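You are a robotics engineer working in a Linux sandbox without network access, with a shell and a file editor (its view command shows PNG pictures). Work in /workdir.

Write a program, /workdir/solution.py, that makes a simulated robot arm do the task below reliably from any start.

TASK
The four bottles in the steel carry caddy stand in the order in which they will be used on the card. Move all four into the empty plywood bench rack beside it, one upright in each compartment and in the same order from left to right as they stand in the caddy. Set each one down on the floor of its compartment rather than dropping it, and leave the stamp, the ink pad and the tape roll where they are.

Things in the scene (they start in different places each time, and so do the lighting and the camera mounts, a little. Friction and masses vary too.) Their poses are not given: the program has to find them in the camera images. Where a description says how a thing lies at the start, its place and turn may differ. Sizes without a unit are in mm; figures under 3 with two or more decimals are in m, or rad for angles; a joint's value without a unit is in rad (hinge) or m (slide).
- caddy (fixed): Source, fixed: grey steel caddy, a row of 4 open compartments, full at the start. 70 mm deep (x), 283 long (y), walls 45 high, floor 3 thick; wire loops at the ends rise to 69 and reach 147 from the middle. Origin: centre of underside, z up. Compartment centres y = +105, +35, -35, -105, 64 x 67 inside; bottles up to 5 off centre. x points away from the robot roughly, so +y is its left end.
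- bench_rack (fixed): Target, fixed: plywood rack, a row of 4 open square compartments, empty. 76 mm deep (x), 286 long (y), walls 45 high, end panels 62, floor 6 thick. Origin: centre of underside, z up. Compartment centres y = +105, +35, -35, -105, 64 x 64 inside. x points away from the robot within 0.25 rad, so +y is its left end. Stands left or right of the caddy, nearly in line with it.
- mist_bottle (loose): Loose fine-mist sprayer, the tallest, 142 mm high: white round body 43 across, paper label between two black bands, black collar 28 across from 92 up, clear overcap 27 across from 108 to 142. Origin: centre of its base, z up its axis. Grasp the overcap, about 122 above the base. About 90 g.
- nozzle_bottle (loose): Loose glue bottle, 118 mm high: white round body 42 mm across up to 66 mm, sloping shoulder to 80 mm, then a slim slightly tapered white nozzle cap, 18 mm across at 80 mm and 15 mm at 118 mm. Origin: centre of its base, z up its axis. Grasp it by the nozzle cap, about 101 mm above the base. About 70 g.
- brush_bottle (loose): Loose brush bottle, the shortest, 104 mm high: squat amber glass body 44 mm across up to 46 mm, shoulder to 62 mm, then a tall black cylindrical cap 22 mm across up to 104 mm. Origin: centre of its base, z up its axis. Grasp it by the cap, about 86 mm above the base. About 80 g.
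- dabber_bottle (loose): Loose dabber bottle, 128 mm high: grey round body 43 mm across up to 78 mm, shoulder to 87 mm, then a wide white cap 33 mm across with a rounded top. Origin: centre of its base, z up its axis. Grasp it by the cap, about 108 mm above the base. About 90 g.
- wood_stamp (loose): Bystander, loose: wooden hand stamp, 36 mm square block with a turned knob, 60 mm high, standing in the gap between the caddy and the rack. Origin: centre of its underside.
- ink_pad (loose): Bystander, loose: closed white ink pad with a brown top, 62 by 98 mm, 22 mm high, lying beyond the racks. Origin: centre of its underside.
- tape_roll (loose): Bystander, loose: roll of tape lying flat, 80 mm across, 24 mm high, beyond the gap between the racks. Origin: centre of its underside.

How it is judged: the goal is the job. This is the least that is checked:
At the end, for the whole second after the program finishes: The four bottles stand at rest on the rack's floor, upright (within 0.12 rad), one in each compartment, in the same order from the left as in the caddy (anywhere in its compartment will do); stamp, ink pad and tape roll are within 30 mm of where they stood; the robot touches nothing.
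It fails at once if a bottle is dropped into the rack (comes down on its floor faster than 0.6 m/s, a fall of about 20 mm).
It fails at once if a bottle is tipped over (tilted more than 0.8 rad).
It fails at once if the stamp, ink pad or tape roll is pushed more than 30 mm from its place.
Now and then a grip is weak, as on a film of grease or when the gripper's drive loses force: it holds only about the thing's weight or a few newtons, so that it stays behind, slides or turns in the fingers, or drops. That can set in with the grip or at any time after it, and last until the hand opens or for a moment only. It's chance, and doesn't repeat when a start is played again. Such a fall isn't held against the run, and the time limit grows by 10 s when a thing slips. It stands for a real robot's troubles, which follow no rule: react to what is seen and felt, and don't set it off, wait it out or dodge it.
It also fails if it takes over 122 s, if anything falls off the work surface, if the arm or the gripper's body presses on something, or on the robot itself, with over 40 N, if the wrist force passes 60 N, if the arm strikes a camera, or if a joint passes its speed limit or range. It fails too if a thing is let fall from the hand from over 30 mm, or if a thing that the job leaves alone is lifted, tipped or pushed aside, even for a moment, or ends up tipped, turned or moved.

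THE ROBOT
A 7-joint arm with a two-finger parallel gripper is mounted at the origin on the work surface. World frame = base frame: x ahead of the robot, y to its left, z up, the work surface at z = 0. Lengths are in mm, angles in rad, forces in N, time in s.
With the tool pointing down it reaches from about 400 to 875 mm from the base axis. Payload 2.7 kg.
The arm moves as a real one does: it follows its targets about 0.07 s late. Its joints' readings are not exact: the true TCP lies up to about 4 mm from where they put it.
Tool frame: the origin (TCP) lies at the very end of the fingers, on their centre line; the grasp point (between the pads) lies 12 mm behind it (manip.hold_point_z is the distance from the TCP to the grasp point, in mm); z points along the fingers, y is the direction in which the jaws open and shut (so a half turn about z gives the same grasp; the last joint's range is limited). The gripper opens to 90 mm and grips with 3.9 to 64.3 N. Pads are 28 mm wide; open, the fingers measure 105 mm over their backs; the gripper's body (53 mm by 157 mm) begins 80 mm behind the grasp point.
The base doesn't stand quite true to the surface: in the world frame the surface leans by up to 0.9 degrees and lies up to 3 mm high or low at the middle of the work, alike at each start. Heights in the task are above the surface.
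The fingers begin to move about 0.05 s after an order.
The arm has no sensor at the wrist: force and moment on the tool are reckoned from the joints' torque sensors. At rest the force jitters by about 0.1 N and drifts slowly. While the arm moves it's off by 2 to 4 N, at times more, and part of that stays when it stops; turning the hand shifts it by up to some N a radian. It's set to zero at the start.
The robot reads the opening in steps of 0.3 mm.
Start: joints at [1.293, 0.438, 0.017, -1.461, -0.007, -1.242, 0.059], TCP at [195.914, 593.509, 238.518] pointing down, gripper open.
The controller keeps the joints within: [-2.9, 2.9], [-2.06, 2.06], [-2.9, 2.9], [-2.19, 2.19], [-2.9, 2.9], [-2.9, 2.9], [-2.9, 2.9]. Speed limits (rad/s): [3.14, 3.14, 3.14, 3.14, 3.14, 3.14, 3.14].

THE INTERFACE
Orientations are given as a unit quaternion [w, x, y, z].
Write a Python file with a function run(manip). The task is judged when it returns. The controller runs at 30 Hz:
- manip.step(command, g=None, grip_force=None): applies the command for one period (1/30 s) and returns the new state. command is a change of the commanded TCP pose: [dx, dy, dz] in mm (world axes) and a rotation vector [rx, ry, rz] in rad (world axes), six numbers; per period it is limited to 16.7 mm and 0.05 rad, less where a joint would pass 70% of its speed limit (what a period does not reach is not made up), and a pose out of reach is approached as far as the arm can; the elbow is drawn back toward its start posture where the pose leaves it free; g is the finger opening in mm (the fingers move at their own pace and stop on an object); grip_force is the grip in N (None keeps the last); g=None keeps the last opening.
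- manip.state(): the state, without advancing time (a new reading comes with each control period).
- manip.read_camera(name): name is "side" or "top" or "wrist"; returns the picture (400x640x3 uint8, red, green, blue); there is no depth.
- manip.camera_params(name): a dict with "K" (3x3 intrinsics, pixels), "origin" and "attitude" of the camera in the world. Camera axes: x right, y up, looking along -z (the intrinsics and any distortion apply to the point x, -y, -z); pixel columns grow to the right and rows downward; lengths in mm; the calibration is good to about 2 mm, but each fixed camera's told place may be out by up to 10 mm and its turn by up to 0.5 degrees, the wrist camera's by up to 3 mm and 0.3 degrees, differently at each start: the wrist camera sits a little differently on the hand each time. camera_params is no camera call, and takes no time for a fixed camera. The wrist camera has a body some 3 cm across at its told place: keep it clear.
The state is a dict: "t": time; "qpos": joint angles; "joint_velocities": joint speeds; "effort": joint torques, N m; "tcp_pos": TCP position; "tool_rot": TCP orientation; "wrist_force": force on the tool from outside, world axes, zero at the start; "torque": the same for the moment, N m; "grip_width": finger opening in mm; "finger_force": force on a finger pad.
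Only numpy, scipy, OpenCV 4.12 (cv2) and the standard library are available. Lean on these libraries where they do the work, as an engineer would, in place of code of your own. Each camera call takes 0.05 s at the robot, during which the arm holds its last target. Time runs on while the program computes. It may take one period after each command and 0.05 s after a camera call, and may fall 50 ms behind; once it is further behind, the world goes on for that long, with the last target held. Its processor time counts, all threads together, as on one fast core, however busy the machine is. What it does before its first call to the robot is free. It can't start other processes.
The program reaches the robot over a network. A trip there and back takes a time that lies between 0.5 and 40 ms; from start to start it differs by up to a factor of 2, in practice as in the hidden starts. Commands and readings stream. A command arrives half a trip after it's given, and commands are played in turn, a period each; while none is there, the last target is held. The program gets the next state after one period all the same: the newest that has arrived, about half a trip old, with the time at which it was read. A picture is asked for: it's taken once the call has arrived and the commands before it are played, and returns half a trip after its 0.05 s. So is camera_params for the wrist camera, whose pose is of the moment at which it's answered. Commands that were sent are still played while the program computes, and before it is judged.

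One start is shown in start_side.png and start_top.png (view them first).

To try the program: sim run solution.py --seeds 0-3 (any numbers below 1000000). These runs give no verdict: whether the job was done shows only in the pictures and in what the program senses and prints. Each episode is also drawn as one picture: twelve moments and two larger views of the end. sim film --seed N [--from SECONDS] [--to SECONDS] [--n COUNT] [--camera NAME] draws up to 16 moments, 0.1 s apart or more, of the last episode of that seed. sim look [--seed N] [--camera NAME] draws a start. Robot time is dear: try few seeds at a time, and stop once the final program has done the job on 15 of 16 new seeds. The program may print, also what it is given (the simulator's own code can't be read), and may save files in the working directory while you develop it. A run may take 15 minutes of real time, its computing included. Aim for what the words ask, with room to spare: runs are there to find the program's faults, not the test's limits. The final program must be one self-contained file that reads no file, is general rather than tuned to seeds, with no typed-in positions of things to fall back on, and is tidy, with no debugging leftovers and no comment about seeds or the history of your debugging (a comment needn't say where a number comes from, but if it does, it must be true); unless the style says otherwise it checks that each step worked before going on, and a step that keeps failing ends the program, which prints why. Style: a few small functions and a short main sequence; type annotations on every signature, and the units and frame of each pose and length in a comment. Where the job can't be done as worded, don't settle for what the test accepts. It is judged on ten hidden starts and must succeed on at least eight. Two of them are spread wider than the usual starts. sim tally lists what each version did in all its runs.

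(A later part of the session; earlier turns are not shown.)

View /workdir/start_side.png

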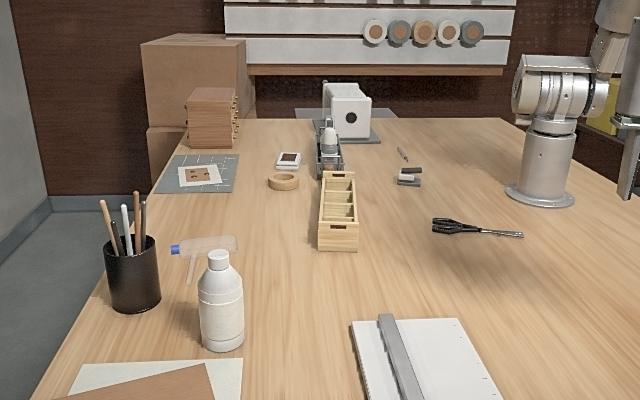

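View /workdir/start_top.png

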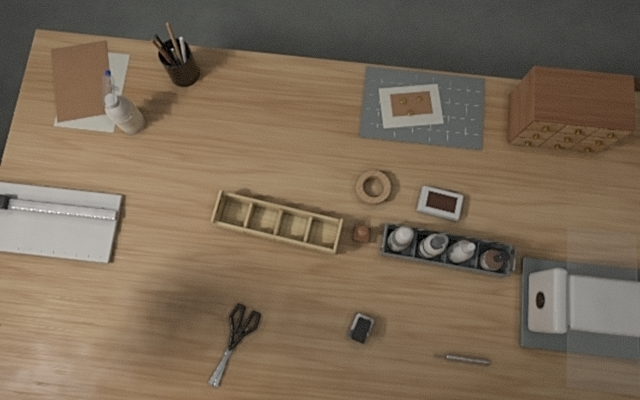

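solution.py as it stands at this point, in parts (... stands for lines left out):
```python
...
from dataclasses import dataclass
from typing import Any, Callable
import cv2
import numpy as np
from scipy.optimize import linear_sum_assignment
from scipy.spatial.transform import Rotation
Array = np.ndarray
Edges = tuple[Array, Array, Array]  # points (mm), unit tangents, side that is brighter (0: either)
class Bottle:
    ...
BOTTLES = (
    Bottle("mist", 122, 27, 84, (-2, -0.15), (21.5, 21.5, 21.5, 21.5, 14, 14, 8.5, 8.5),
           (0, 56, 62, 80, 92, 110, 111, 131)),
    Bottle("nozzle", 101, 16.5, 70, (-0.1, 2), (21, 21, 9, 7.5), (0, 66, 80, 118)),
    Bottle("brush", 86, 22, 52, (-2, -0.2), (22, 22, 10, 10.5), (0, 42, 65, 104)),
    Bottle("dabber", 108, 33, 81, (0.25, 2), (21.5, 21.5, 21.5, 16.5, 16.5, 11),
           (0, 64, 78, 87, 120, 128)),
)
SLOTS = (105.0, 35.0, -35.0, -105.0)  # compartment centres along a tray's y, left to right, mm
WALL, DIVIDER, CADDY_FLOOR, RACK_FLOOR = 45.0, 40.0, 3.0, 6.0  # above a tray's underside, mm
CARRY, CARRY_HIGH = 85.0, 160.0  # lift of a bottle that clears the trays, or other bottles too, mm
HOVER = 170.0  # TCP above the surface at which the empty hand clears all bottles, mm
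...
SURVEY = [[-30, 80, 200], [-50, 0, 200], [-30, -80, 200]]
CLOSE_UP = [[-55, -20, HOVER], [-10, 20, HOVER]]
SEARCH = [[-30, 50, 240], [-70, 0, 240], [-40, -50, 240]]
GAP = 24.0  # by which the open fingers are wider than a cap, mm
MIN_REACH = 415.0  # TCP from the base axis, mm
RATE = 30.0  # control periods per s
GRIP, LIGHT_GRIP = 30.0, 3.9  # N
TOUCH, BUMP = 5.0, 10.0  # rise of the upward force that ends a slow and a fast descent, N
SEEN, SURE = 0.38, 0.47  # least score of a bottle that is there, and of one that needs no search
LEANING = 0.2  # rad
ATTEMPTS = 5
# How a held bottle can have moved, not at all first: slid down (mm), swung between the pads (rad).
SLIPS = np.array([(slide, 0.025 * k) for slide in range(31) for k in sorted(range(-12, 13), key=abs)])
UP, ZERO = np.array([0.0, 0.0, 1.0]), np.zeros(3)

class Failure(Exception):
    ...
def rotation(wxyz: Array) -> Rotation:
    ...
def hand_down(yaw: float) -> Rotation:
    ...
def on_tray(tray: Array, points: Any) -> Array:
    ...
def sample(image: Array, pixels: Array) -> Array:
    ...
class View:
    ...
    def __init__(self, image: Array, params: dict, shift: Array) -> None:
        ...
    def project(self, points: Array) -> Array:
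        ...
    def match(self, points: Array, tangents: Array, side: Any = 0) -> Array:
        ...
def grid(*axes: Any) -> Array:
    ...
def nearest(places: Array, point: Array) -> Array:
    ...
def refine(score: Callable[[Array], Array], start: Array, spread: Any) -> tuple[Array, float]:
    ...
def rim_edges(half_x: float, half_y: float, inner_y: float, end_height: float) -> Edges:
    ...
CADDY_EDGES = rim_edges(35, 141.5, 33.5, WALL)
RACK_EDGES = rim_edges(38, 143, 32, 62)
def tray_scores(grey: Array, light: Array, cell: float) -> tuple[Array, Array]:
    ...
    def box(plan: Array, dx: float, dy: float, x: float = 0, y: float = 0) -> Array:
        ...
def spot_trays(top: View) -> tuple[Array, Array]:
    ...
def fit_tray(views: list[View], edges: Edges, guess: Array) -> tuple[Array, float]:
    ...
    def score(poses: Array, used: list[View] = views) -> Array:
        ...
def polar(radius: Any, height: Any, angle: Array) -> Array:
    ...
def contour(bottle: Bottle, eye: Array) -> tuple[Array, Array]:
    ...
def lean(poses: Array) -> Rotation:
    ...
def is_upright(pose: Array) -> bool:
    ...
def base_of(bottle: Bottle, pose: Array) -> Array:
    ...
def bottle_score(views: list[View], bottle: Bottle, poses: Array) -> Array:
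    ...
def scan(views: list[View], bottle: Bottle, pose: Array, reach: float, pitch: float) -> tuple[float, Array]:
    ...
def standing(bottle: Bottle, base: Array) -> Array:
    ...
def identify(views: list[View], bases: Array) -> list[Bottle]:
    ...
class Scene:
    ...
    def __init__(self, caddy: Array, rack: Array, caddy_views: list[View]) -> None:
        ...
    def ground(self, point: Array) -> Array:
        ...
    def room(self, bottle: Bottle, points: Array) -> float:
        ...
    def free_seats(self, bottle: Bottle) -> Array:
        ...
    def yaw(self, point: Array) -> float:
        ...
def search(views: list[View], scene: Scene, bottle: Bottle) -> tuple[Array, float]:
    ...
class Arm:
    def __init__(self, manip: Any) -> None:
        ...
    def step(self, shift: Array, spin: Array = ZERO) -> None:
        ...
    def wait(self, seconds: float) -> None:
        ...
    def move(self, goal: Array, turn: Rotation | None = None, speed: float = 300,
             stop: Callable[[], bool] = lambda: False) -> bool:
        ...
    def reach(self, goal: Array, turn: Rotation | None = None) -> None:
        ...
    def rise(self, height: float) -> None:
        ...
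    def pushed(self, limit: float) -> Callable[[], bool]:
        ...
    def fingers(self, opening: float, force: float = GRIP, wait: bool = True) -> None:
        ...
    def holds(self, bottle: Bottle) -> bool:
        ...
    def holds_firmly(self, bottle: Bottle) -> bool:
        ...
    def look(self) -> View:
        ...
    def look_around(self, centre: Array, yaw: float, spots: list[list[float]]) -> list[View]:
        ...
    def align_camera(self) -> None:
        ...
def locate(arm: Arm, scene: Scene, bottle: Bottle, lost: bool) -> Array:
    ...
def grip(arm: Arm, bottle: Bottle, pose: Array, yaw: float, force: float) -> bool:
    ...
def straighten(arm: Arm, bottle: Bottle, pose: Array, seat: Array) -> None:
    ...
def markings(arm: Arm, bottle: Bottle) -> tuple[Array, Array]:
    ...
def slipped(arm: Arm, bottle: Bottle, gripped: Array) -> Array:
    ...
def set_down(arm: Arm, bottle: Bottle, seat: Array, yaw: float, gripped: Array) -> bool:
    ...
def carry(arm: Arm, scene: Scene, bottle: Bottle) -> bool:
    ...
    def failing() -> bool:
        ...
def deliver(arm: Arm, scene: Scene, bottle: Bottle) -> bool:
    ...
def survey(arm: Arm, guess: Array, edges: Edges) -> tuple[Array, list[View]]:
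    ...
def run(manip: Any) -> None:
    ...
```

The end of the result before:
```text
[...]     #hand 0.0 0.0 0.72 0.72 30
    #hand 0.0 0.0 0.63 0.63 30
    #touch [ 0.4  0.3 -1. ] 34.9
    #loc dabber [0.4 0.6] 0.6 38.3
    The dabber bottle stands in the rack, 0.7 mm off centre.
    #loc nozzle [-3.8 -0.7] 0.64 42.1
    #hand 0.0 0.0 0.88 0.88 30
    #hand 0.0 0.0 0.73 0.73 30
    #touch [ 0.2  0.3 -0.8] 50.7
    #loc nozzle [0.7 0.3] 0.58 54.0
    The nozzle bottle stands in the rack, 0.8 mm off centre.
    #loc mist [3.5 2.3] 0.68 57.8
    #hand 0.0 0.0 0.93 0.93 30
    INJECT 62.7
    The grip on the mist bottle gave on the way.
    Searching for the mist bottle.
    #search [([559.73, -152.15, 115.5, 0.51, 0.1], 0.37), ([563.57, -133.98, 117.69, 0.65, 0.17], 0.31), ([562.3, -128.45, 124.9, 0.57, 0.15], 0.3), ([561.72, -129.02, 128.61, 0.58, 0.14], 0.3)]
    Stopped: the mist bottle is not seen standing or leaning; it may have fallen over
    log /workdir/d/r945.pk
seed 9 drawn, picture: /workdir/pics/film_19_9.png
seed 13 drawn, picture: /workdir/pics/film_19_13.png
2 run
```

```bash
cd /workdir; python3 -c "
import pickle,cv2,numpy as np
cv2.imwrite('m.png',np.vstack([np.hstack([i[1][...,::-1] for i in pickle.load(open(f'd/r{f}.pk','rb'))[1][-3:]]) for f in ('311','945')]))"
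```

View /workdir/m.png

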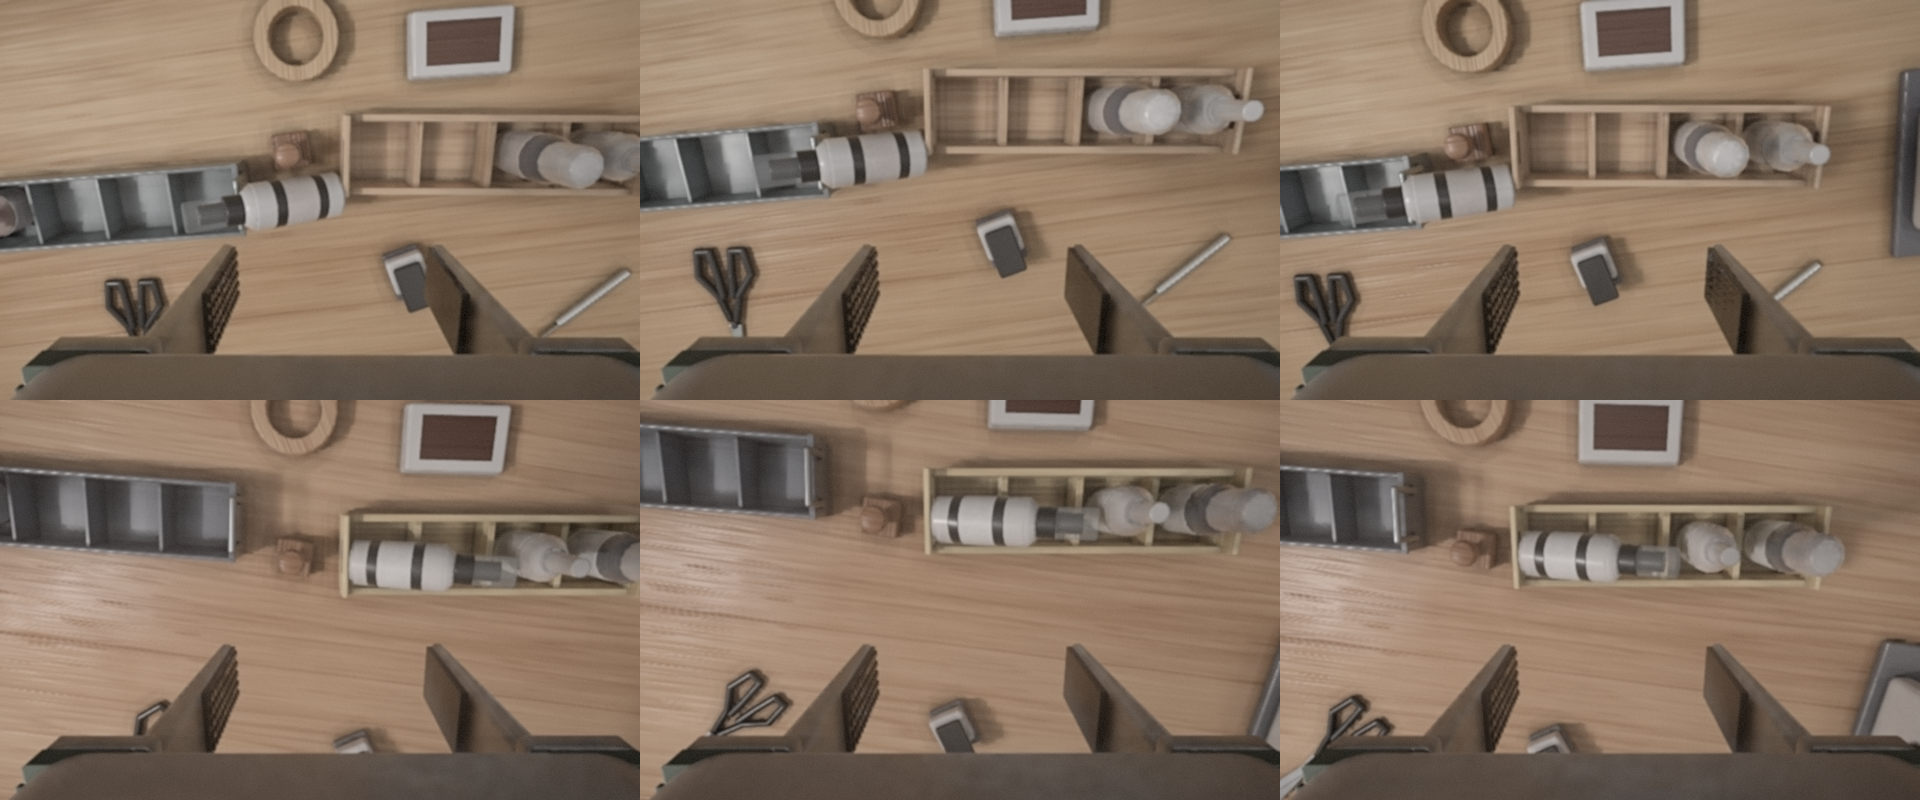

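```bash
cd /workdir; sed -i 's/SEEN, SURE = 0.38, 0.47/SEEN, SURE = 0.38, 0.5/' solution.py; cp solution.py dev.py; sed -i '/print("#/d' solution.py; cat solution.py; awk 'length>115' solution.py | wc -l
```

```text
"""Move four bottles from the steel caddy into the plywood rack, keeping their order.

Lengths are in mm, angles in rad, forces in N, times in s. The world frame is the robot's base.
A tray pose is [x, y, z, yaw] of the centre of the caddy's or rack's underside, in the world.
A bottle pose is [x, y, z, rx, ry]: its grasp point and its lean (a rotation vector), in the world.
"""
from dataclasses import dataclass
from typing import Any, Callable

import cv2
import numpy as np
from scipy.optimize import linear_sum_assignment
from scipy.spatial.transform import Rotation

Array = np.ndarray
Edges = tuple[Array, Array, Array]  # points (mm), unit tangents, side that is brighter (0: either)


@dataclass(frozen=True)
class Bottle:
    name: str
    grasp: float  # grasp point above the base, mm
    width: float  # across the cap at the grasp point, mm
    shoulder: float  # middle of the shoulder above the base, mm
    contrast: tuple[float, float]  # range of log(brightness of the cap / of the shoulder)
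    radii: tuple[float, ...]  # of the opaque body's corners and printed rings, mm ...
    heights: tuple[float, ...]  # ... at these heights above the base, mm


BOTTLES = (
    Bottle("mist", 122, 27, 84, (-2, -0.15), (21.5, 21.5, 21.5, 21.5, 14, 14, 8.5, 8.5),
           (0, 56, 62, 80, 92, 110, 111, 131)),
    Bottle("nozzle", 101, 16.5, 70, (-0.1, 2), (21, 21, 9, 7.5), (0, 66, 80, 118)),
    Bottle("brush", 86, 22, 52, (-2, -0.2), (22, 22, 10, 10.5), (0, 42, 65, 104)),
    Bottle("dabber", 108, 33, 81, (0.25, 2), (21.5, 21.5, 21.5, 16.5, 16.5, 11),
           (0, 64, 78, 87, 120, 128)),
)
SLOTS = (105.0, 35.0, -35.0, -105.0)  # compartment centres along a tray's y, left to right, mm
WALL, DIVIDER, CADDY_FLOOR, RACK_FLOOR = 45.0, 40.0, 3.0, 6.0  # above a tray's underside, mm
CARRY, CARRY_HIGH = 85.0, 160.0  # lift of a bottle that clears the trays, or other bottles too, mm
HOVER = 170.0  # TCP above the surface at which the empty hand clears all bottles, mm
# TCP places for wrist pictures, from the foot of the thing looked at, in tray axes, mm.
SURVEY = [[-30, 80, 200], [-50, 0, 200], [-30, -80, 200]]
CLOSE_UP = [[-55, -20, HOVER], [-10, 20, HOVER]]
SEARCH = [[-30, 50, 240], [-70, 0, 240], [-40, -50, 240]]
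GAP = 24.0  # by which the open fingers are wider than a cap, mm
MIN_REACH = 415.0  # TCP from the base axis, mm
RATE = 30.0  # control periods per s
GRIP, LIGHT_GRIP = 30.0, 3.9  # N
TOUCH, BUMP = 5.0, 10.0  # rise of the upward force that ends a slow and a fast descent, N
SEEN, SURE = 0.38, 0.5  # least score of a bottle that is there, and of one that needs no search
LEANING = 0.2  # rad
ATTEMPTS = 5
# How a held bottle can have moved, not at all first: slid down (mm), swung between the pads (rad).
SLIPS = np.array([(slide, 0.025 * k) for slide in range(31) for k in sorted(range(-12, 13), key=abs)])
UP, ZERO = np.array([0.0, 0.0, 1.0]), np.zeros(3)


class Failure(Exception):
    """A step that did not work and cannot be tried again."""


# ---------------------------------------------------------------- geometry and pictures

def rotation(wxyz: Array) -> Rotation:
    return Rotation.from_quat(np.roll(wxyz, -1))


def hand_down(yaw: float) -> Rotation:
    """Tool pointing down, its x (the camera's side) at yaw in the world."""
    return Rotation.from_euler("xz", [np.pi, yaw])


def on_tray(tray: Array, points: Any) -> Array:
    """Points in a tray's frame (mm) -> world (mm)."""
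    return np.asarray(points) @ Rotation.from_euler("z", tray[3]).as_matrix().T + tray[:3]


def sample(image: Array, pixels: Array) -> Array:
    u, v = np.moveaxis(pixels.astype(np.float32), -1, 0)
    return cv2.remap(image, u, v, cv2.INTER_LINEAR, borderMode=cv2.BORDER_REPLICATE)


class View:
    """A picture and its camera's pose in the world."""

    def __init__(self, image: Array, params: dict, shift: Array) -> None:
        self.K = np.asarray(params["K"])
        self.eye = params["origin"] + shift  # world, mm
        self.axes = rotation(params["attitude"]).as_matrix() * [1, -1, -1]
        self.image = cv2.GaussianBlur(image.astype(np.float32), (0, 0), 0.9)
        log = np.log(self.image + 25)
        self.slopes = [cv2.Sobel(log, cv2.CV_32F, 1 - k, k, scale=1 / 8) for k in (0, 1)]
        self.free = np.ones(image.shape[:2], np.float32)  # 0 where the hand hides the scene
        self.free[[0, -1]] = self.free[:, [0, -1]] = 0

    def project(self, points: Array) -> Array:
        """World points (mm) -> pixels."""
        rays = (points - self.eye) @ (self.axes @ self.K.T)
        return rays[..., :2] / rays[..., 2:]

    def match(self, points: Array, tangents: Array, side: Any = 0) -> Array:
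        """How well each row of world edge points (mm) lies on edges of the picture, up to 1."""
        pixels = self.project(points)
        t = self.project(points + tangents) - pixels
        t = (t / (np.linalg.norm(t, axis=-1, keepdims=True) + 1e-9)).astype(np.float32)
        du, dv = (sample(slope, pixels) for slope in self.slopes)
        step = dv * t[..., :1] - du * t[..., 1:]
        across = np.linalg.norm(step, axis=-1)
        along = np.linalg.norm(du * t[..., :1] + dv * t[..., 1:], axis=-1)
        edge = np.where(side == 0, across - along, side * step.sum(-1) / np.sqrt(3))
        return (sample(self.free, pixels) * edge / np.sqrt(across**2 + along**2 + 0.06**2)).mean(-1)


def grid(*axes: Any) -> Array:
    return np.stack(np.meshgrid(*axes, indexing="ij"), -1).reshape(-1, len(axes)).astype(float)


def nearest(places: Array, point: Array) -> Array:
    """The row of places whose x, y lie nearest to the point's (world, mm)."""
    return places[np.linalg.norm(places[:, :2] - point[:2], axis=1).argmin()]


def refine(score: Callable[[Array], Array], start: Array, spread: Any) -> tuple[Array, float]:
    """Climb to the best of a score that rates many poses at once (cross-entropy method)."""
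    rng = np.random.default_rng(0)
    best, spread = np.array(start, float), np.array(spread, float)
    for _ in range(12):
        tries = best + rng.normal(size=(56, len(best))) * spread
        elite = tries[np.argsort(-score(tries))[:7]]
        spread = (spread + np.sqrt(((elite - best) ** 2).mean(0))) / 2
        best = elite.mean(0)
    return best, float(score(best[None])[0])


# ---------------------------------------------------------------- finding the trays

def rim_edges(half_x: float, half_y: float, inner_y: float, end_height: float) -> Edges:
    """The upper edges of a tray in its own frame, mm."""
    rows = []
    for y, hx, hy, side in [(y, 32, inner_y, 1) for y in SLOTS] + [(0, half_x, half_y, 0)]:
        for s in (1, -1):
            z = end_height if abs(y + s * hy) > SLOTS[0] else DIVIDER
            rows += [(s * hx, y + t, WALL, 0, s, 0, side) for t in np.arange(5 - hy, hy - 4, 6)]
            rows += [(t, y + s * hy, z, -s, 0, 0, side) for t in np.arange(5 - hx, hx - 4, 6)]
    table = np.array(rows, float)
    return table[:, :3], table[:, 3:6], table[:, 6]


CADDY_EDGES = rim_edges(35, 141.5, 33.5, WALL)
RACK_EDGES = rim_edges(38, 143, 32, 62)


def tray_scores(grey: Array, light: Array, cell: float) -> tuple[Array, Array]:
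    """Rate each cell (mm) of a plan view as the caddy's centre and as the rack's centre."""
    def box(plan: Array, dx: float, dy: float, x: float = 0, y: float = 0) -> Array:
        mean = cv2.blur(plan, (int(dy / cell) | 1, int(dx / cell) | 1))
        return np.roll(mean, (-round(x / cell), -round(y / cell)), (0, 1))

    steel = box(grey, 70, 283)
    around = sum(0.5 * box(grey, 16, 283, 55 * s) + 0.15 * box(grey, 70, 16, 0, 165 * s) for s in (1, -1))
    long = np.clip(2 * light - box(light, 1, 1, 6) - box(light, 1, 1, -6), -0.4, 0.4)
    cross = np.clip(2 * light - box(light, 1, 1, 0, 6) - box(light, 1, 1, 0, -6), -0.4, 0.4)
    ladder = sum(4 * box(long, 1, 270, x) for x in (35, -35))
    ladder += sum(2 * box(cross, 52, 1, 0, y) for y in (140, 70, 0, -70, -140))
    return steel - around, ladder / 18 - steel


def spot_trays(top: View) -> tuple[Array, Array]:
    """Rough tray poses from above: the caddy is a grey bar on wood, the rack a ladder of ridges."""
    cell = 2.0  # mm
    xs, ys = np.arange(-300, 300, cell), np.arange(-640, 640, cell)
    plan = grid(xs, ys, [WALL]).reshape(len(xs), len(ys), 3)
    red, green, blue = cv2.split(top.image + 4)
    warmth = (red - blue) / (red + blue)
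    features = np.dstack([np.clip((0.7 - warmth / np.median(warmth)) / 0.3, 0, 1), np.log(green)])
    caddies, racks = [], []
    for yaw in np.arange(-0.45, 0.46, 0.03):
        world = on_tray(np.array([620, 0, 0, yaw]), plan)  # centred on the arm's reach
        scores = tray_scores(*cv2.split(sample(features, top.project(world))), cell)
        for found, score in zip((caddies, racks), scores):
            peak = (score == cv2.dilate(score, np.ones((9, 9)))) & (score > 0)
            found += [(s, x, y, 0, yaw) for s, (x, y, _) in zip(score[peak], world[peak])]
    if not caddies or max(caddies)[0] < 0.5:
        raise Failure("the top camera shows no caddy")
    caddy, racks = np.array(max(caddies)[1:]), np.array(racks).reshape(-1, 5)
    x, y, _ = np.abs(Rotation.from_euler("z", -caddy[3]).apply(racks[:, 1:4] - caddy[:3])).T
    racks = racks[(x < 130) & (y > 325) & (y < 520)]  # in line, with room for the stamp between
    if not len(racks):
        raise Failure("the top camera shows no rack beside the caddy")
    return caddy, racks[racks[:, 0].argmax(), 1:]


def fit_tray(views: list[View], edges: Edges, guess: Array) -> tuple[Array, float]:
    """Tray pose and its score, from a guess that may be a whole compartment off."""
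    def score(poses: Array, used: list[View] = views) -> Array:
        turn = Rotation.from_euler("z", poses[:, 3]).as_matrix().transpose(0, 2, 1)
        points, tangents = edges[0] @ turn + poses[:, None, :3], edges[1] @ turn
        return np.mean([view.match(points, tangents, edges[2]) for view in used], 0)

    near = np.arange(-24, 25, 3)
    tries = guess + grid(near, near, [0], [-0.03, -0.01, 0.01, 0.03])
    start = tries[score(tries, views[1:2]).argmax()]
    starts = [np.r_[on_tray(start, [0, 70 * k, 0]), start[3]] for k in (-1, 0, 1)]
    return max((refine(score, s, [2, 2, 4, 0.01]) for s in starts), key=lambda fit: fit[1])


# ---------------------------------------------------------------- finding the bottles

def polar(radius: Any, height: Any, angle: Array) -> Array:
    """Cylinder coordinates (mm, mm, rad) -> a list of x, y, z (mm)."""
    parts = np.broadcast_arrays(radius * np.cos(angle), radius * np.sin(angle), height)
    return np.stack(parts, -1).reshape(-1, 3)


def contour(bottle: Bottle, eye: Array) -> tuple[Array, Array]:
    """Points and tangents of the rings and outline that the eye sees.

    The eye and the points are in the bottle's frame, about its grasp point, in mm."""
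    r, z = np.array(bottle.radii), np.array(bottle.heights) - bottle.grasp
    angle = np.arange(0, 2 * np.pi, np.pi / 16)
    points = [polar(r[:, None], z[:, None], angle)]
    tangents = [polar(np.ones((len(r), 1)), 0, angle + np.pi / 2)]
    height = np.arange(z[0], z[-1], 3.0)
    radius = np.interp(height, z, r)
    slope = (np.interp(height + 0.1, z, r) - radius) / 0.1
    cos = (radius + slope * (eye[2] - height)) / (np.hypot(*eye[:2]) + 1e-6)
    grazed = np.abs(cos) < 1
    for s in (1, -1):
        angle = np.arctan2(eye[1], eye[0]) + s * np.arccos(cos[grazed])
        points.append(polar(radius[grazed], height[grazed], angle))
        tangents.append(polar(slope[grazed], 1, angle))
    points, tangents = np.concatenate(points), np.concatenate(tangents)
    rays = points[:, None] + (eye - points)[:, None] * np.linspace(0.004, 0.4, 40)[:, None]
    inside = np.hypot(rays[..., 0], rays[..., 1]) < np.interp(rays[..., 2], z, r, 0, 0) - 0.3
    keep = ~inside.any(1)
    return points[keep], tangents[keep]


def lean(poses: Array) -> Rotation:
    return Rotation.from_rotvec(np.insert(poses[..., 3:], 2, 0, -1))


def is_upright(pose: Array) -> bool:
    return np.hypot(*pose[3:]) < LEANING


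def base_of(bottle: Bottle, pose: Array) -> Array:
    """Centre of the bottle's base, world, mm."""
    return pose[:3] - lean(pose).apply(bottle.grasp * UP)


def bottle_score(views: list[View], bottle: Bottle, poses: Array) -> Array:
    """How well each of some neighbouring bottle poses fits the pictures, by edges and colour."""
    middle, turn = poses.mean(0), lean(poses).as_matrix().transpose(0, 2, 1)
    total = np.zeros(len(poses))
    for view in views:
        eye = lean(middle).inv().apply(view.eye - middle[:3])
        points, tangents = contour(bottle, eye)
        total += view.match(points @ turn + poses[:, None, :3], tangents @ turn)
        radius = np.interp(bottle.shoulder, bottle.heights, bottle.radii)
        arc = polar(radius, bottle.shoulder - bottle.grasp, np.arctan2(eye[1], eye[0]) + np.linspace(-1, 1, 5))
        cap, shoulder = (np.log(sample(view.image, view.project(spots @ turn + poses[:, None, :3])).mean(1) + 1)
                         for spots in (np.outer([-4, 0, 4, 8], UP), arc))
        contrast = (cap - shoulder).mean(1)
        total += 0.1 - np.minimum(np.abs(contrast - np.clip(contrast, *bottle.contrast)) / 2, 0.2)
        total -= np.clip(cap[:, 0] - cap[:, 2] - 0.25, 0, 0.2)  # no cap is as warm as wood
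    return total / len(views)


def scan(views: list[View], bottle: Bottle, pose: Array, reach: float, pitch: float) -> tuple[float, Array]:
    """Best score and pose on a level grid about a bottle pose; reach and pitch in mm."""
    near = np.arange(-reach, reach + 0.1, pitch)
    tries = pose + grid(near, near, [0], [0], [0])
    scores = bottle_score(views, bottle, tries)
    return float(scores.max()), tries[scores.argmax()]


def standing(bottle: Bottle, base: Array) -> Array:
    """Pose of the bottle upright on base (world, mm)."""
    return np.r_[base + bottle.grasp * UP, 0, 0]


def identify(views: list[View], bases: Array) -> list[Bottle]:
    """The bottles that stand at the bases (world, mm), each kind once."""
    scores = []
    for base in bases:
        close = sorted(views, key=lambda view: np.linalg.norm(view.eye - base))[:2]
        scores.append([scan(close, bottle, standing(bottle, base), 9, 1.5)[0] for bottle in BOTTLES])
    return [BOTTLES[j] for j in linear_sum_assignment(np.array(scores), maximize=True)[1]]


class Scene:
    """The trays and where each bottle is believed to be."""

    def __init__(self, caddy: Array, rack: Array, caddy_views: list[View]) -> None:
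        sources = on_tray(caddy, grid([0], SLOTS, [CADDY_FLOOR]))
        targets = on_tray(rack, grid([0], SLOTS, [RACK_FLOOR]))
        self.caddy, self.rack = caddy, rack
        self.seats = np.r_[sources, targets]  # centres of the compartments' floors, world, mm
        bottles = identify(caddy_views, sources)
        self.place = dict(zip(bottles, sources))  # base, world, mm
        self.target = dict(zip(bottles, targets))  # base, world, mm
< truncated lines 304-339 >
...end(scan(views[:2], bottle, pose, 12, 3))
    fits = []
    for found, spread in ((upright, [1.5, 1.5, 2, 0, 0]), (leaning, [3, 3, 4, 0.08, 0.08])):
        found = [(score, pose) for score, pose in found if scene.room(bottle, pose[:3]) > 28]
        for _, pose in sorted(found, key=lambda fit: -fit[0])[:6]:
            fits.append(refine(lambda poses: bottle_score(views, bottle, poses), pose, spread))
    pose, score = max(fits, key=lambda fit: fit[1])
    if is_upright(pose):
        return standing(bottle, np.r_[pose[:2], scene.ground(pose[:3])[2]]), score
    return refine(lambda poses: bottle_score(views, bottle, poses), pose, [2, 2, 3, 0.05, 0.05])


# ---------------------------------------------------------------- the arm

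class Arm:
    def __init__(self, manip: Any) -> None:
        self.manip, self.state = manip, manip.state()
        self.hold = float(manip.hold_point_z)  # grasp point behind the TCP, mm
        self.goal = np.array(self.state["tcp_pos"])  # commanded TCP, world, mm
        self.turn = rotation(self.state["tool_rot"])  # commanded tool orientation, world
        self.camera_shift = np.zeros(3)  # true minus told place of the wrist camera, tool frame, mm

    def step(self, shift: Array, spin: Array = ZERO) -> None:
        """One period: shift (mm) and spin (rotation vector) in world axes."""
        self.state = self.manip.step(np.r_[shift, spin])
        self.goal, self.turn = self.goal + shift, Rotation.from_rotvec(spin) * self.turn

    def wait(self, seconds: float) -> None:
        for _ in range(round(seconds * RATE)):
            self.step(ZERO)

    def move(self, goal: Array, turn: Rotation | None = None, speed: float = 300,
             stop: Callable[[], bool] = lambda: False) -> bool:
        """Ease to a TCP pose (world, mm) at up to speed (mm/s); False if stop() cut it short."""
        shift = goal - self.goal
        spin = ZERO if turn is None else (turn * self.turn.inv()).as_rotvec()
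        length = np.linalg.norm(shift)
        seconds = max(1.5 * length / speed, 1.5 * np.linalg.norm(spin), np.sqrt(length / 150), 0.1)
        u = np.linspace(0, 1, int(seconds * RATE) + 2)
        for part in np.diff(u * u * (3 - 2 * u)):
            self.step(part * shift, part * spin)
            if stop():
                return False
        return True

    def reach(self, goal: Array, turn: Rotation | None = None) -> None:
        """Move to a TCP pose (world, mm) and make up for commands that the arm fell short of."""
        turn = self.turn if turn is None else turn
        for _ in range(3):
            self.move(goal, turn)
            for pause, near in ((0.25, 2.5), (0.2, 2.5), (0.3, 4.5)):  # s, mm
                self.wait(pause)
                at, facing = np.array(self.state["tcp_pos"]), rotation(self.state["tool_rot"])
                if np.linalg.norm(goal - at) < near and (turn * facing.inv()).magnitude() < 0.02:
                    return
            self.goal, self.turn = at, facing
        raise Failure(f"the arm does not get to {goal.round()}")

    def rise(self, height: float) -> None:
        """Straight up, until the TCP is at least at a world height (mm)."""
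        if self.goal[2] < height - 1:
            self.move(np.r_[self.goal[:2], height], speed=200)

    def pushed(self, limit: float) -> Callable[[], bool]:
        """A test of whether the upward force on the tool has since risen by limit (N)."""
        rest = self.state["wrist_force"][2]
        return lambda: self.state["wrist_force"][2] - rest > limit

    def fingers(self, opening: float, force: float = GRIP, wait: bool = True) -> None:
        """Order an opening (mm) and a grip (N), and wait until the fingers stop."""
        self.state = self.manip.step(np.zeros(6), opening, force)
        for i in range(20 if wait else 0):
            before = self.state["grip_width"]
            self.wait(0.1)
            if i > 0 and abs(self.state["grip_width"] - before) < 0.2:
                break

    def holds(self, bottle: Bottle) -> bool:
        return abs(self.state["grip_width"] - bottle.width) < 3

    def holds_firmly(self, bottle: Bottle) -> bool:
        return self.holds(bottle) and self.state["finger_force"] > GRIP / 2

    def look(self) -> View:
        """A wrist picture, with the hand masked out."""
        image, params = self.manip.read_camera("wrist"), self.manip.camera_params("wrist")
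        tool, half = rotation(self.state["tool_rot"]), self.state["grip_width"] / 2
        view = View(image, params, tool.apply(self.camera_shift))
        finger = grid([-14, 14], [half - 1, half + 10], [1, -80])  # tool frame, mm
        for part in (finger, finger * [1, -1, 1], grid([-27, 27], [-90, 90], [-90, -120])):
            pixels = view.project(tool.apply(part) + self.state["tcp_pos"]).astype(np.int32)
            cv2.fillConvexPoly(view.free, cv2.convexHull(pixels), 0)
        return view

    def look_around(self, centre: Array, yaw: float, spots: list[list[float]]) -> list[View]:
        """Wrist pictures with the TCP at spots (mm) in a frame at centre (world, mm), turned by yaw."""
        points = on_tray(np.r_[centre, yaw], spots)
        points[:, :2] *= np.maximum(1, MIN_REACH / np.hypot(points[:, :1], points[:, 1:2]))
        self.rise(min(points[0, 2], centre[2] + HOVER))
        self.fingers(90, wait=False)
        views = []
        for point in points:
            self.reach(point, hand_down(yaw))
            views.append(self.look())
        return views

    def align_camera(self) -> None:
        """Correct the wrist camera's place from where the open fingers appear in its picture."""
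        view, tool = self.look(), rotation(self.state["tool_rot"]).as_matrix()
        view.free[:] = 1
        edges = np.array([[[13.5, 51, -5], [17, 53.5, -75]],  # a finger's back, tool frame, mm
                          [[13.5, 46, 0], [13.5, 49.5, 0]],  # its tip
                          [[11, 45, 0], [-11, 45, 0]]])  # the end of its pad
        edges = np.r_[edges, edges * [1, -1, 1]]
        points = np.linspace(edges[:, 0], edges[:, 1], 16).reshape(-1, 3)
        tangents = np.tile(edges[:, 1] - edges[:, 0], (16, 1)) / 10 @ tool.T
        shifts = grid(np.arange(-5, 5.1, 0.25), np.arange(-5, 5.1, 0.25), [0])
        scores = view.match((points - shifts[:, None]) @ tool.T + self.state["tcp_pos"], tangents)
        if scores.max() > 0.35:
            self.camera_shift = shifts[scores.argmax()]


# ---------------------------------------------------------------- handling one bottle

def locate(arm: Arm, scene: Scene, bottle: Bottle, lost: bool) -> Array:
    """Bottle pose from the wrist camera: at its place or, if it is lost or not there, nearby."""
    place, score = scene.place[bottle], 0.0
    if not lost:
        views = arm.look_around(place, scene.yaw(place), CLOSE_UP)
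        start = scan(views, bottle, standing(bottle, place), 10.5, 1.5)[1]
        pose, score = refine(lambda poses: bottle_score(views, bottle, poses), start, [1, 1, 0, 0, 0])
    if score < SURE:
        print(f"Searching for the {bottle.name} bottle.")
        views = arm.look_around(place, scene.yaw(place), SEARCH)
        pose, score = search(views, scene, bottle)
    if score < SEEN:
        raise Failure(f"the {bottle.name} bottle is not seen standing or leaning; it may have fallen over")
    scene.place[bottle] = scene.ground(base_of(bottle, pose))
    return pose


def grip(arm: Arm, bottle: Bottle, pose: Array, yaw: float, force: float) -> bool:
    """Close the fingers with force (N) on the cap of a bottle at pose; True if it is between them."""
    tcp = pose[:3] - arm.hold * UP  # world, mm
    arm.fingers(bottle.width + GAP, wait=False)
    arm.move(np.r_[tcp[:2], arm.goal[2]], hand_down(yaw))
    arm.reach(tcp + 36 * UP)
    if not arm.move(tcp, speed=80, stop=arm.pushed(BUMP)):
        return False
    arm.wait(0.15)
    arm.fingers(0, force)
    return arm.holds(bottle)


def straighten(arm: Arm, bottle: Bottle, pose: Array, seat: Array) -> None:
    """Draw a leaning bottle's cap over its seat (world, mm), letting it swivel in a light grip."""
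    x, y, _ = lean(pose).apply(UP)
    if grip(arm, bottle, pose, (np.arctan2(y, x) + np.pi / 2) % np.pi - np.pi / 2, LIGHT_GRIP):
        rest = arm.state["wrist_force"]
        arm.move(np.r_[seat[:2], arm.goal[2] + 3], speed=40,
                 stop=lambda: np.linalg.norm(arm.state["wrist_force"] - rest) > BUMP)


def markings(arm: Arm, bottle: Bottle) -> tuple[Array, Array]:
    """Vertical image slopes on the held bottle, and whether they are in view: a row for each of SLIPS."""
    radii, heights = np.array(bottle.radii), np.array(bottle.heights)
    z, r = np.arange(WALL - 3, heights[-1])[:, None], np.arange(2, radii[-1] + 3, 0.7)[:, None]
    side = polar(np.interp(z, heights, radii), bottle.grasp - z, np.linspace(-0.8, 0.8, 7))
    top = polar(r, bottle.grasp - heights[-1], np.pi + np.linspace(-0.8, 0.8, 7))
    points = np.r_[side, top] + SLIPS[:, :1, None] * UP  # tool axes, from the grasp point, mm
    points = points @ Rotation.from_euler("y", SLIPS[:, 1]).inv().as_matrix() - arm.hold * UP
    view, tool = arm.look(), rotation(arm.state["tool_rot"]).as_matrix()
    pixels = view.project(points @ tool.T + arm.state["tcp_pos"])
    return np.tanh(sample(view.slopes[1], pixels).mean(-1) / 0.05), sample(view.free, pixels)


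def slipped(arm: Arm, bottle: Bottle, gripped: Array) -> Array:
    """How far the base has moved in the hand (world axes, mm) since it showed the markings gripped."""
    slopes, free = markings(arm, bottle)
    fit = (slopes * free) @ gripped / (np.linalg.norm(slopes * free, axis=1) * np.linalg.norm(gripped) + 1e-6)
    fit -= SLIPS[:, 0] / 200 + np.abs(SLIPS[:, 1]) / 2  # a large slip needs more evidence
    slide, swing = SLIPS[fit.argmax()]
    if fit.max() < fit[0] + 0.15 or (slide < 4 and abs(swing) < 0.06):
        return ZERO
    print(f"The {bottle.name} bottle has slid {slide:.0f} mm and swung {swing:.2f} rad in the fingers.")
    base = Rotation.from_euler("y", swing).apply((bottle.grasp + slide) * UP)  # tool axes, mm
    return rotation(arm.state["tool_rot"]).apply(base - bottle.grasp * UP)


def set_down(arm: Arm, bottle: Bottle, seat: Array, yaw: float, gripped: Array) -> bool:
    """Lower the held bottle onto seat (world, mm) until it is felt to stand; False if it is lost."""
    tcp = seat + (bottle.grasp - arm.hold) * UP  # with the bottle standing as gripped, world, mm
    above = np.r_[tcp[:2], arm.goal[2]]
    for _ in range(3):
        arm.reach(above, hand_down(yaw))
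        if not arm.holds(bottle):
            return False
        aim = tcp - slipped(arm, bottle, gripped) * [0.8, 0.8, 1]  # centres the body within the walls
        arm.move(np.r_[aim[:2], arm.goal[2]])
        bumped = arm.pushed(BUMP)
        near = np.r_[aim[:2], min(aim[2] + 10, arm.goal[2])]
        if arm.move(near, speed=100, stop=lambda: bumped() or not arm.holds(bottle)):
            arm.wait(0.2)
            touched = arm.pushed(TOUCH)
            while not (touched() or bumped()) and arm.holds(bottle) and arm.goal[2] > tcp[2] - 10:
                arm.step(-0.5 * UP)
        if not arm.holds(bottle):
            return False
        if arm.state["tcp_pos"][2] < max(tcp[2] + 27, aim[2] + 8):  # any higher may be on a wall
            arm.wait(0.1)
            return True
        arm.rise(above[2])
    raise Failure(f"the {bottle.name} bottle keeps meeting something above the floor")


def carry(arm: Arm, scene: Scene, bottle: Bottle) -> bool:
    """Take the gripped bottle to its compartment or, if the grip gives, to the nearest safe seat.

    False if it is lost on the way."""
    def failing() -> bool:
        return not arm.holds_firmly(bottle)

    start, seat = scene.place[bottle], scene.target[bottle]
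    slopes, free = markings(arm, bottle)
    gripped = slopes[0] * free[0]
    lift = CARRY if scene.room(bottle, np.linspace(start, seat, 50)) > 50 else CARRY_HIGH  # mm
    top = (bottle.grasp - arm.hold + lift) * UP  # TCP over a seat, world axes, mm
    lifted = arm.move(start + top, speed=150, stop=failing)
    arm.wait(0.15)
    if not lifted or failing() or slipped(arm, bottle, gripped).any():
        print(f"The grip on the {bottle.name} bottle gave in the lift.")
        seat = start
    elif not arm.move(seat + top, hand_down(scene.yaw(seat)), stop=failing):
        print(f"The grip on the {bottle.name} bottle gave on the way.")
        seat = nearest(np.r_[scene.free_seats(bottle), [start]], arm.goal)
    placed = arm.holds(bottle) and set_down(arm, bottle, seat, scene.yaw(seat), gripped)
    scene.place[bottle] = seat if placed else scene.ground(arm.state["tcp_pos"])
    return placed


def deliver(arm: Arm, scene: Scene, bottle: Bottle) -> bool:
    """Handle the bottle until it is seen upright in its compartment; True if that took no mishap."""
    lost = False
    for grips in range(ATTEMPTS + 1):
        pose = locate(arm, scene, bottle, lost)
        off = np.hypot(*(pose[:2] - scene.target[bottle][:2]))  # mm
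        if is_upright(pose) and off < 20:
            print(f"The {bottle.name} bottle stands in the rack, {off:.1f} mm off centre.")
            return grips <= 1 and not lost
        if grips == ATTEMPTS:
            break
        lost = False
        if not is_upright(pose):
            straighten(arm, bottle, pose, scene.place[bottle])
        elif grip(arm, bottle, pose, scene.yaw(pose), GRIP) and arm.holds_firmly(bottle):
            lost = not carry(arm, scene, bottle)
        else:
            print(f"No firm grip on the {bottle.name} bottle.")
        arm.fingers(bottle.width + GAP)
    raise Failure(f"the {bottle.name} bottle is not in its compartment after {ATTEMPTS} grips")


# ---------------------------------------------------------------- the job

def survey(arm: Arm, guess: Array, edges: Edges) -> tuple[Array, list[View]]:
    """A tray's pose from the wrist camera, and the pictures."""
    views = arm.look_around(guess[:3], guess[3], SURVEY)
    tray, score = fit_tray(views, edges, guess)
    if score < 0.35:
        raise Failure("the wrist camera does not show a tray where the top camera did")
    return tray, views


def run(manip: Any) -> None:
    arm = Arm(manip)
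    try:
        caddy, rack = spot_trays(View(manip.read_camera("top"), manip.camera_params("top"), ZERO))
        arm.align_camera()
        rack, _ = survey(arm, rack, RACK_EDGES)
        caddy, views = survey(arm, caddy, CADDY_EDGES)
        scene = Scene(caddy, rack, views)
        smooth = [deliver(arm, scene, bottle) for bottle in scene.order]
        if not all(smooth):  # a falling bottle may have knocked those placed before it
            for bottle in scene.order[:-1]:
                deliver(arm, scene, bottle)
        print("Done, from the left:", ", ".join(bottle.name for bottle in scene.target))
    except Failure as why:
        print(f"Stopped: {why}")
0
```

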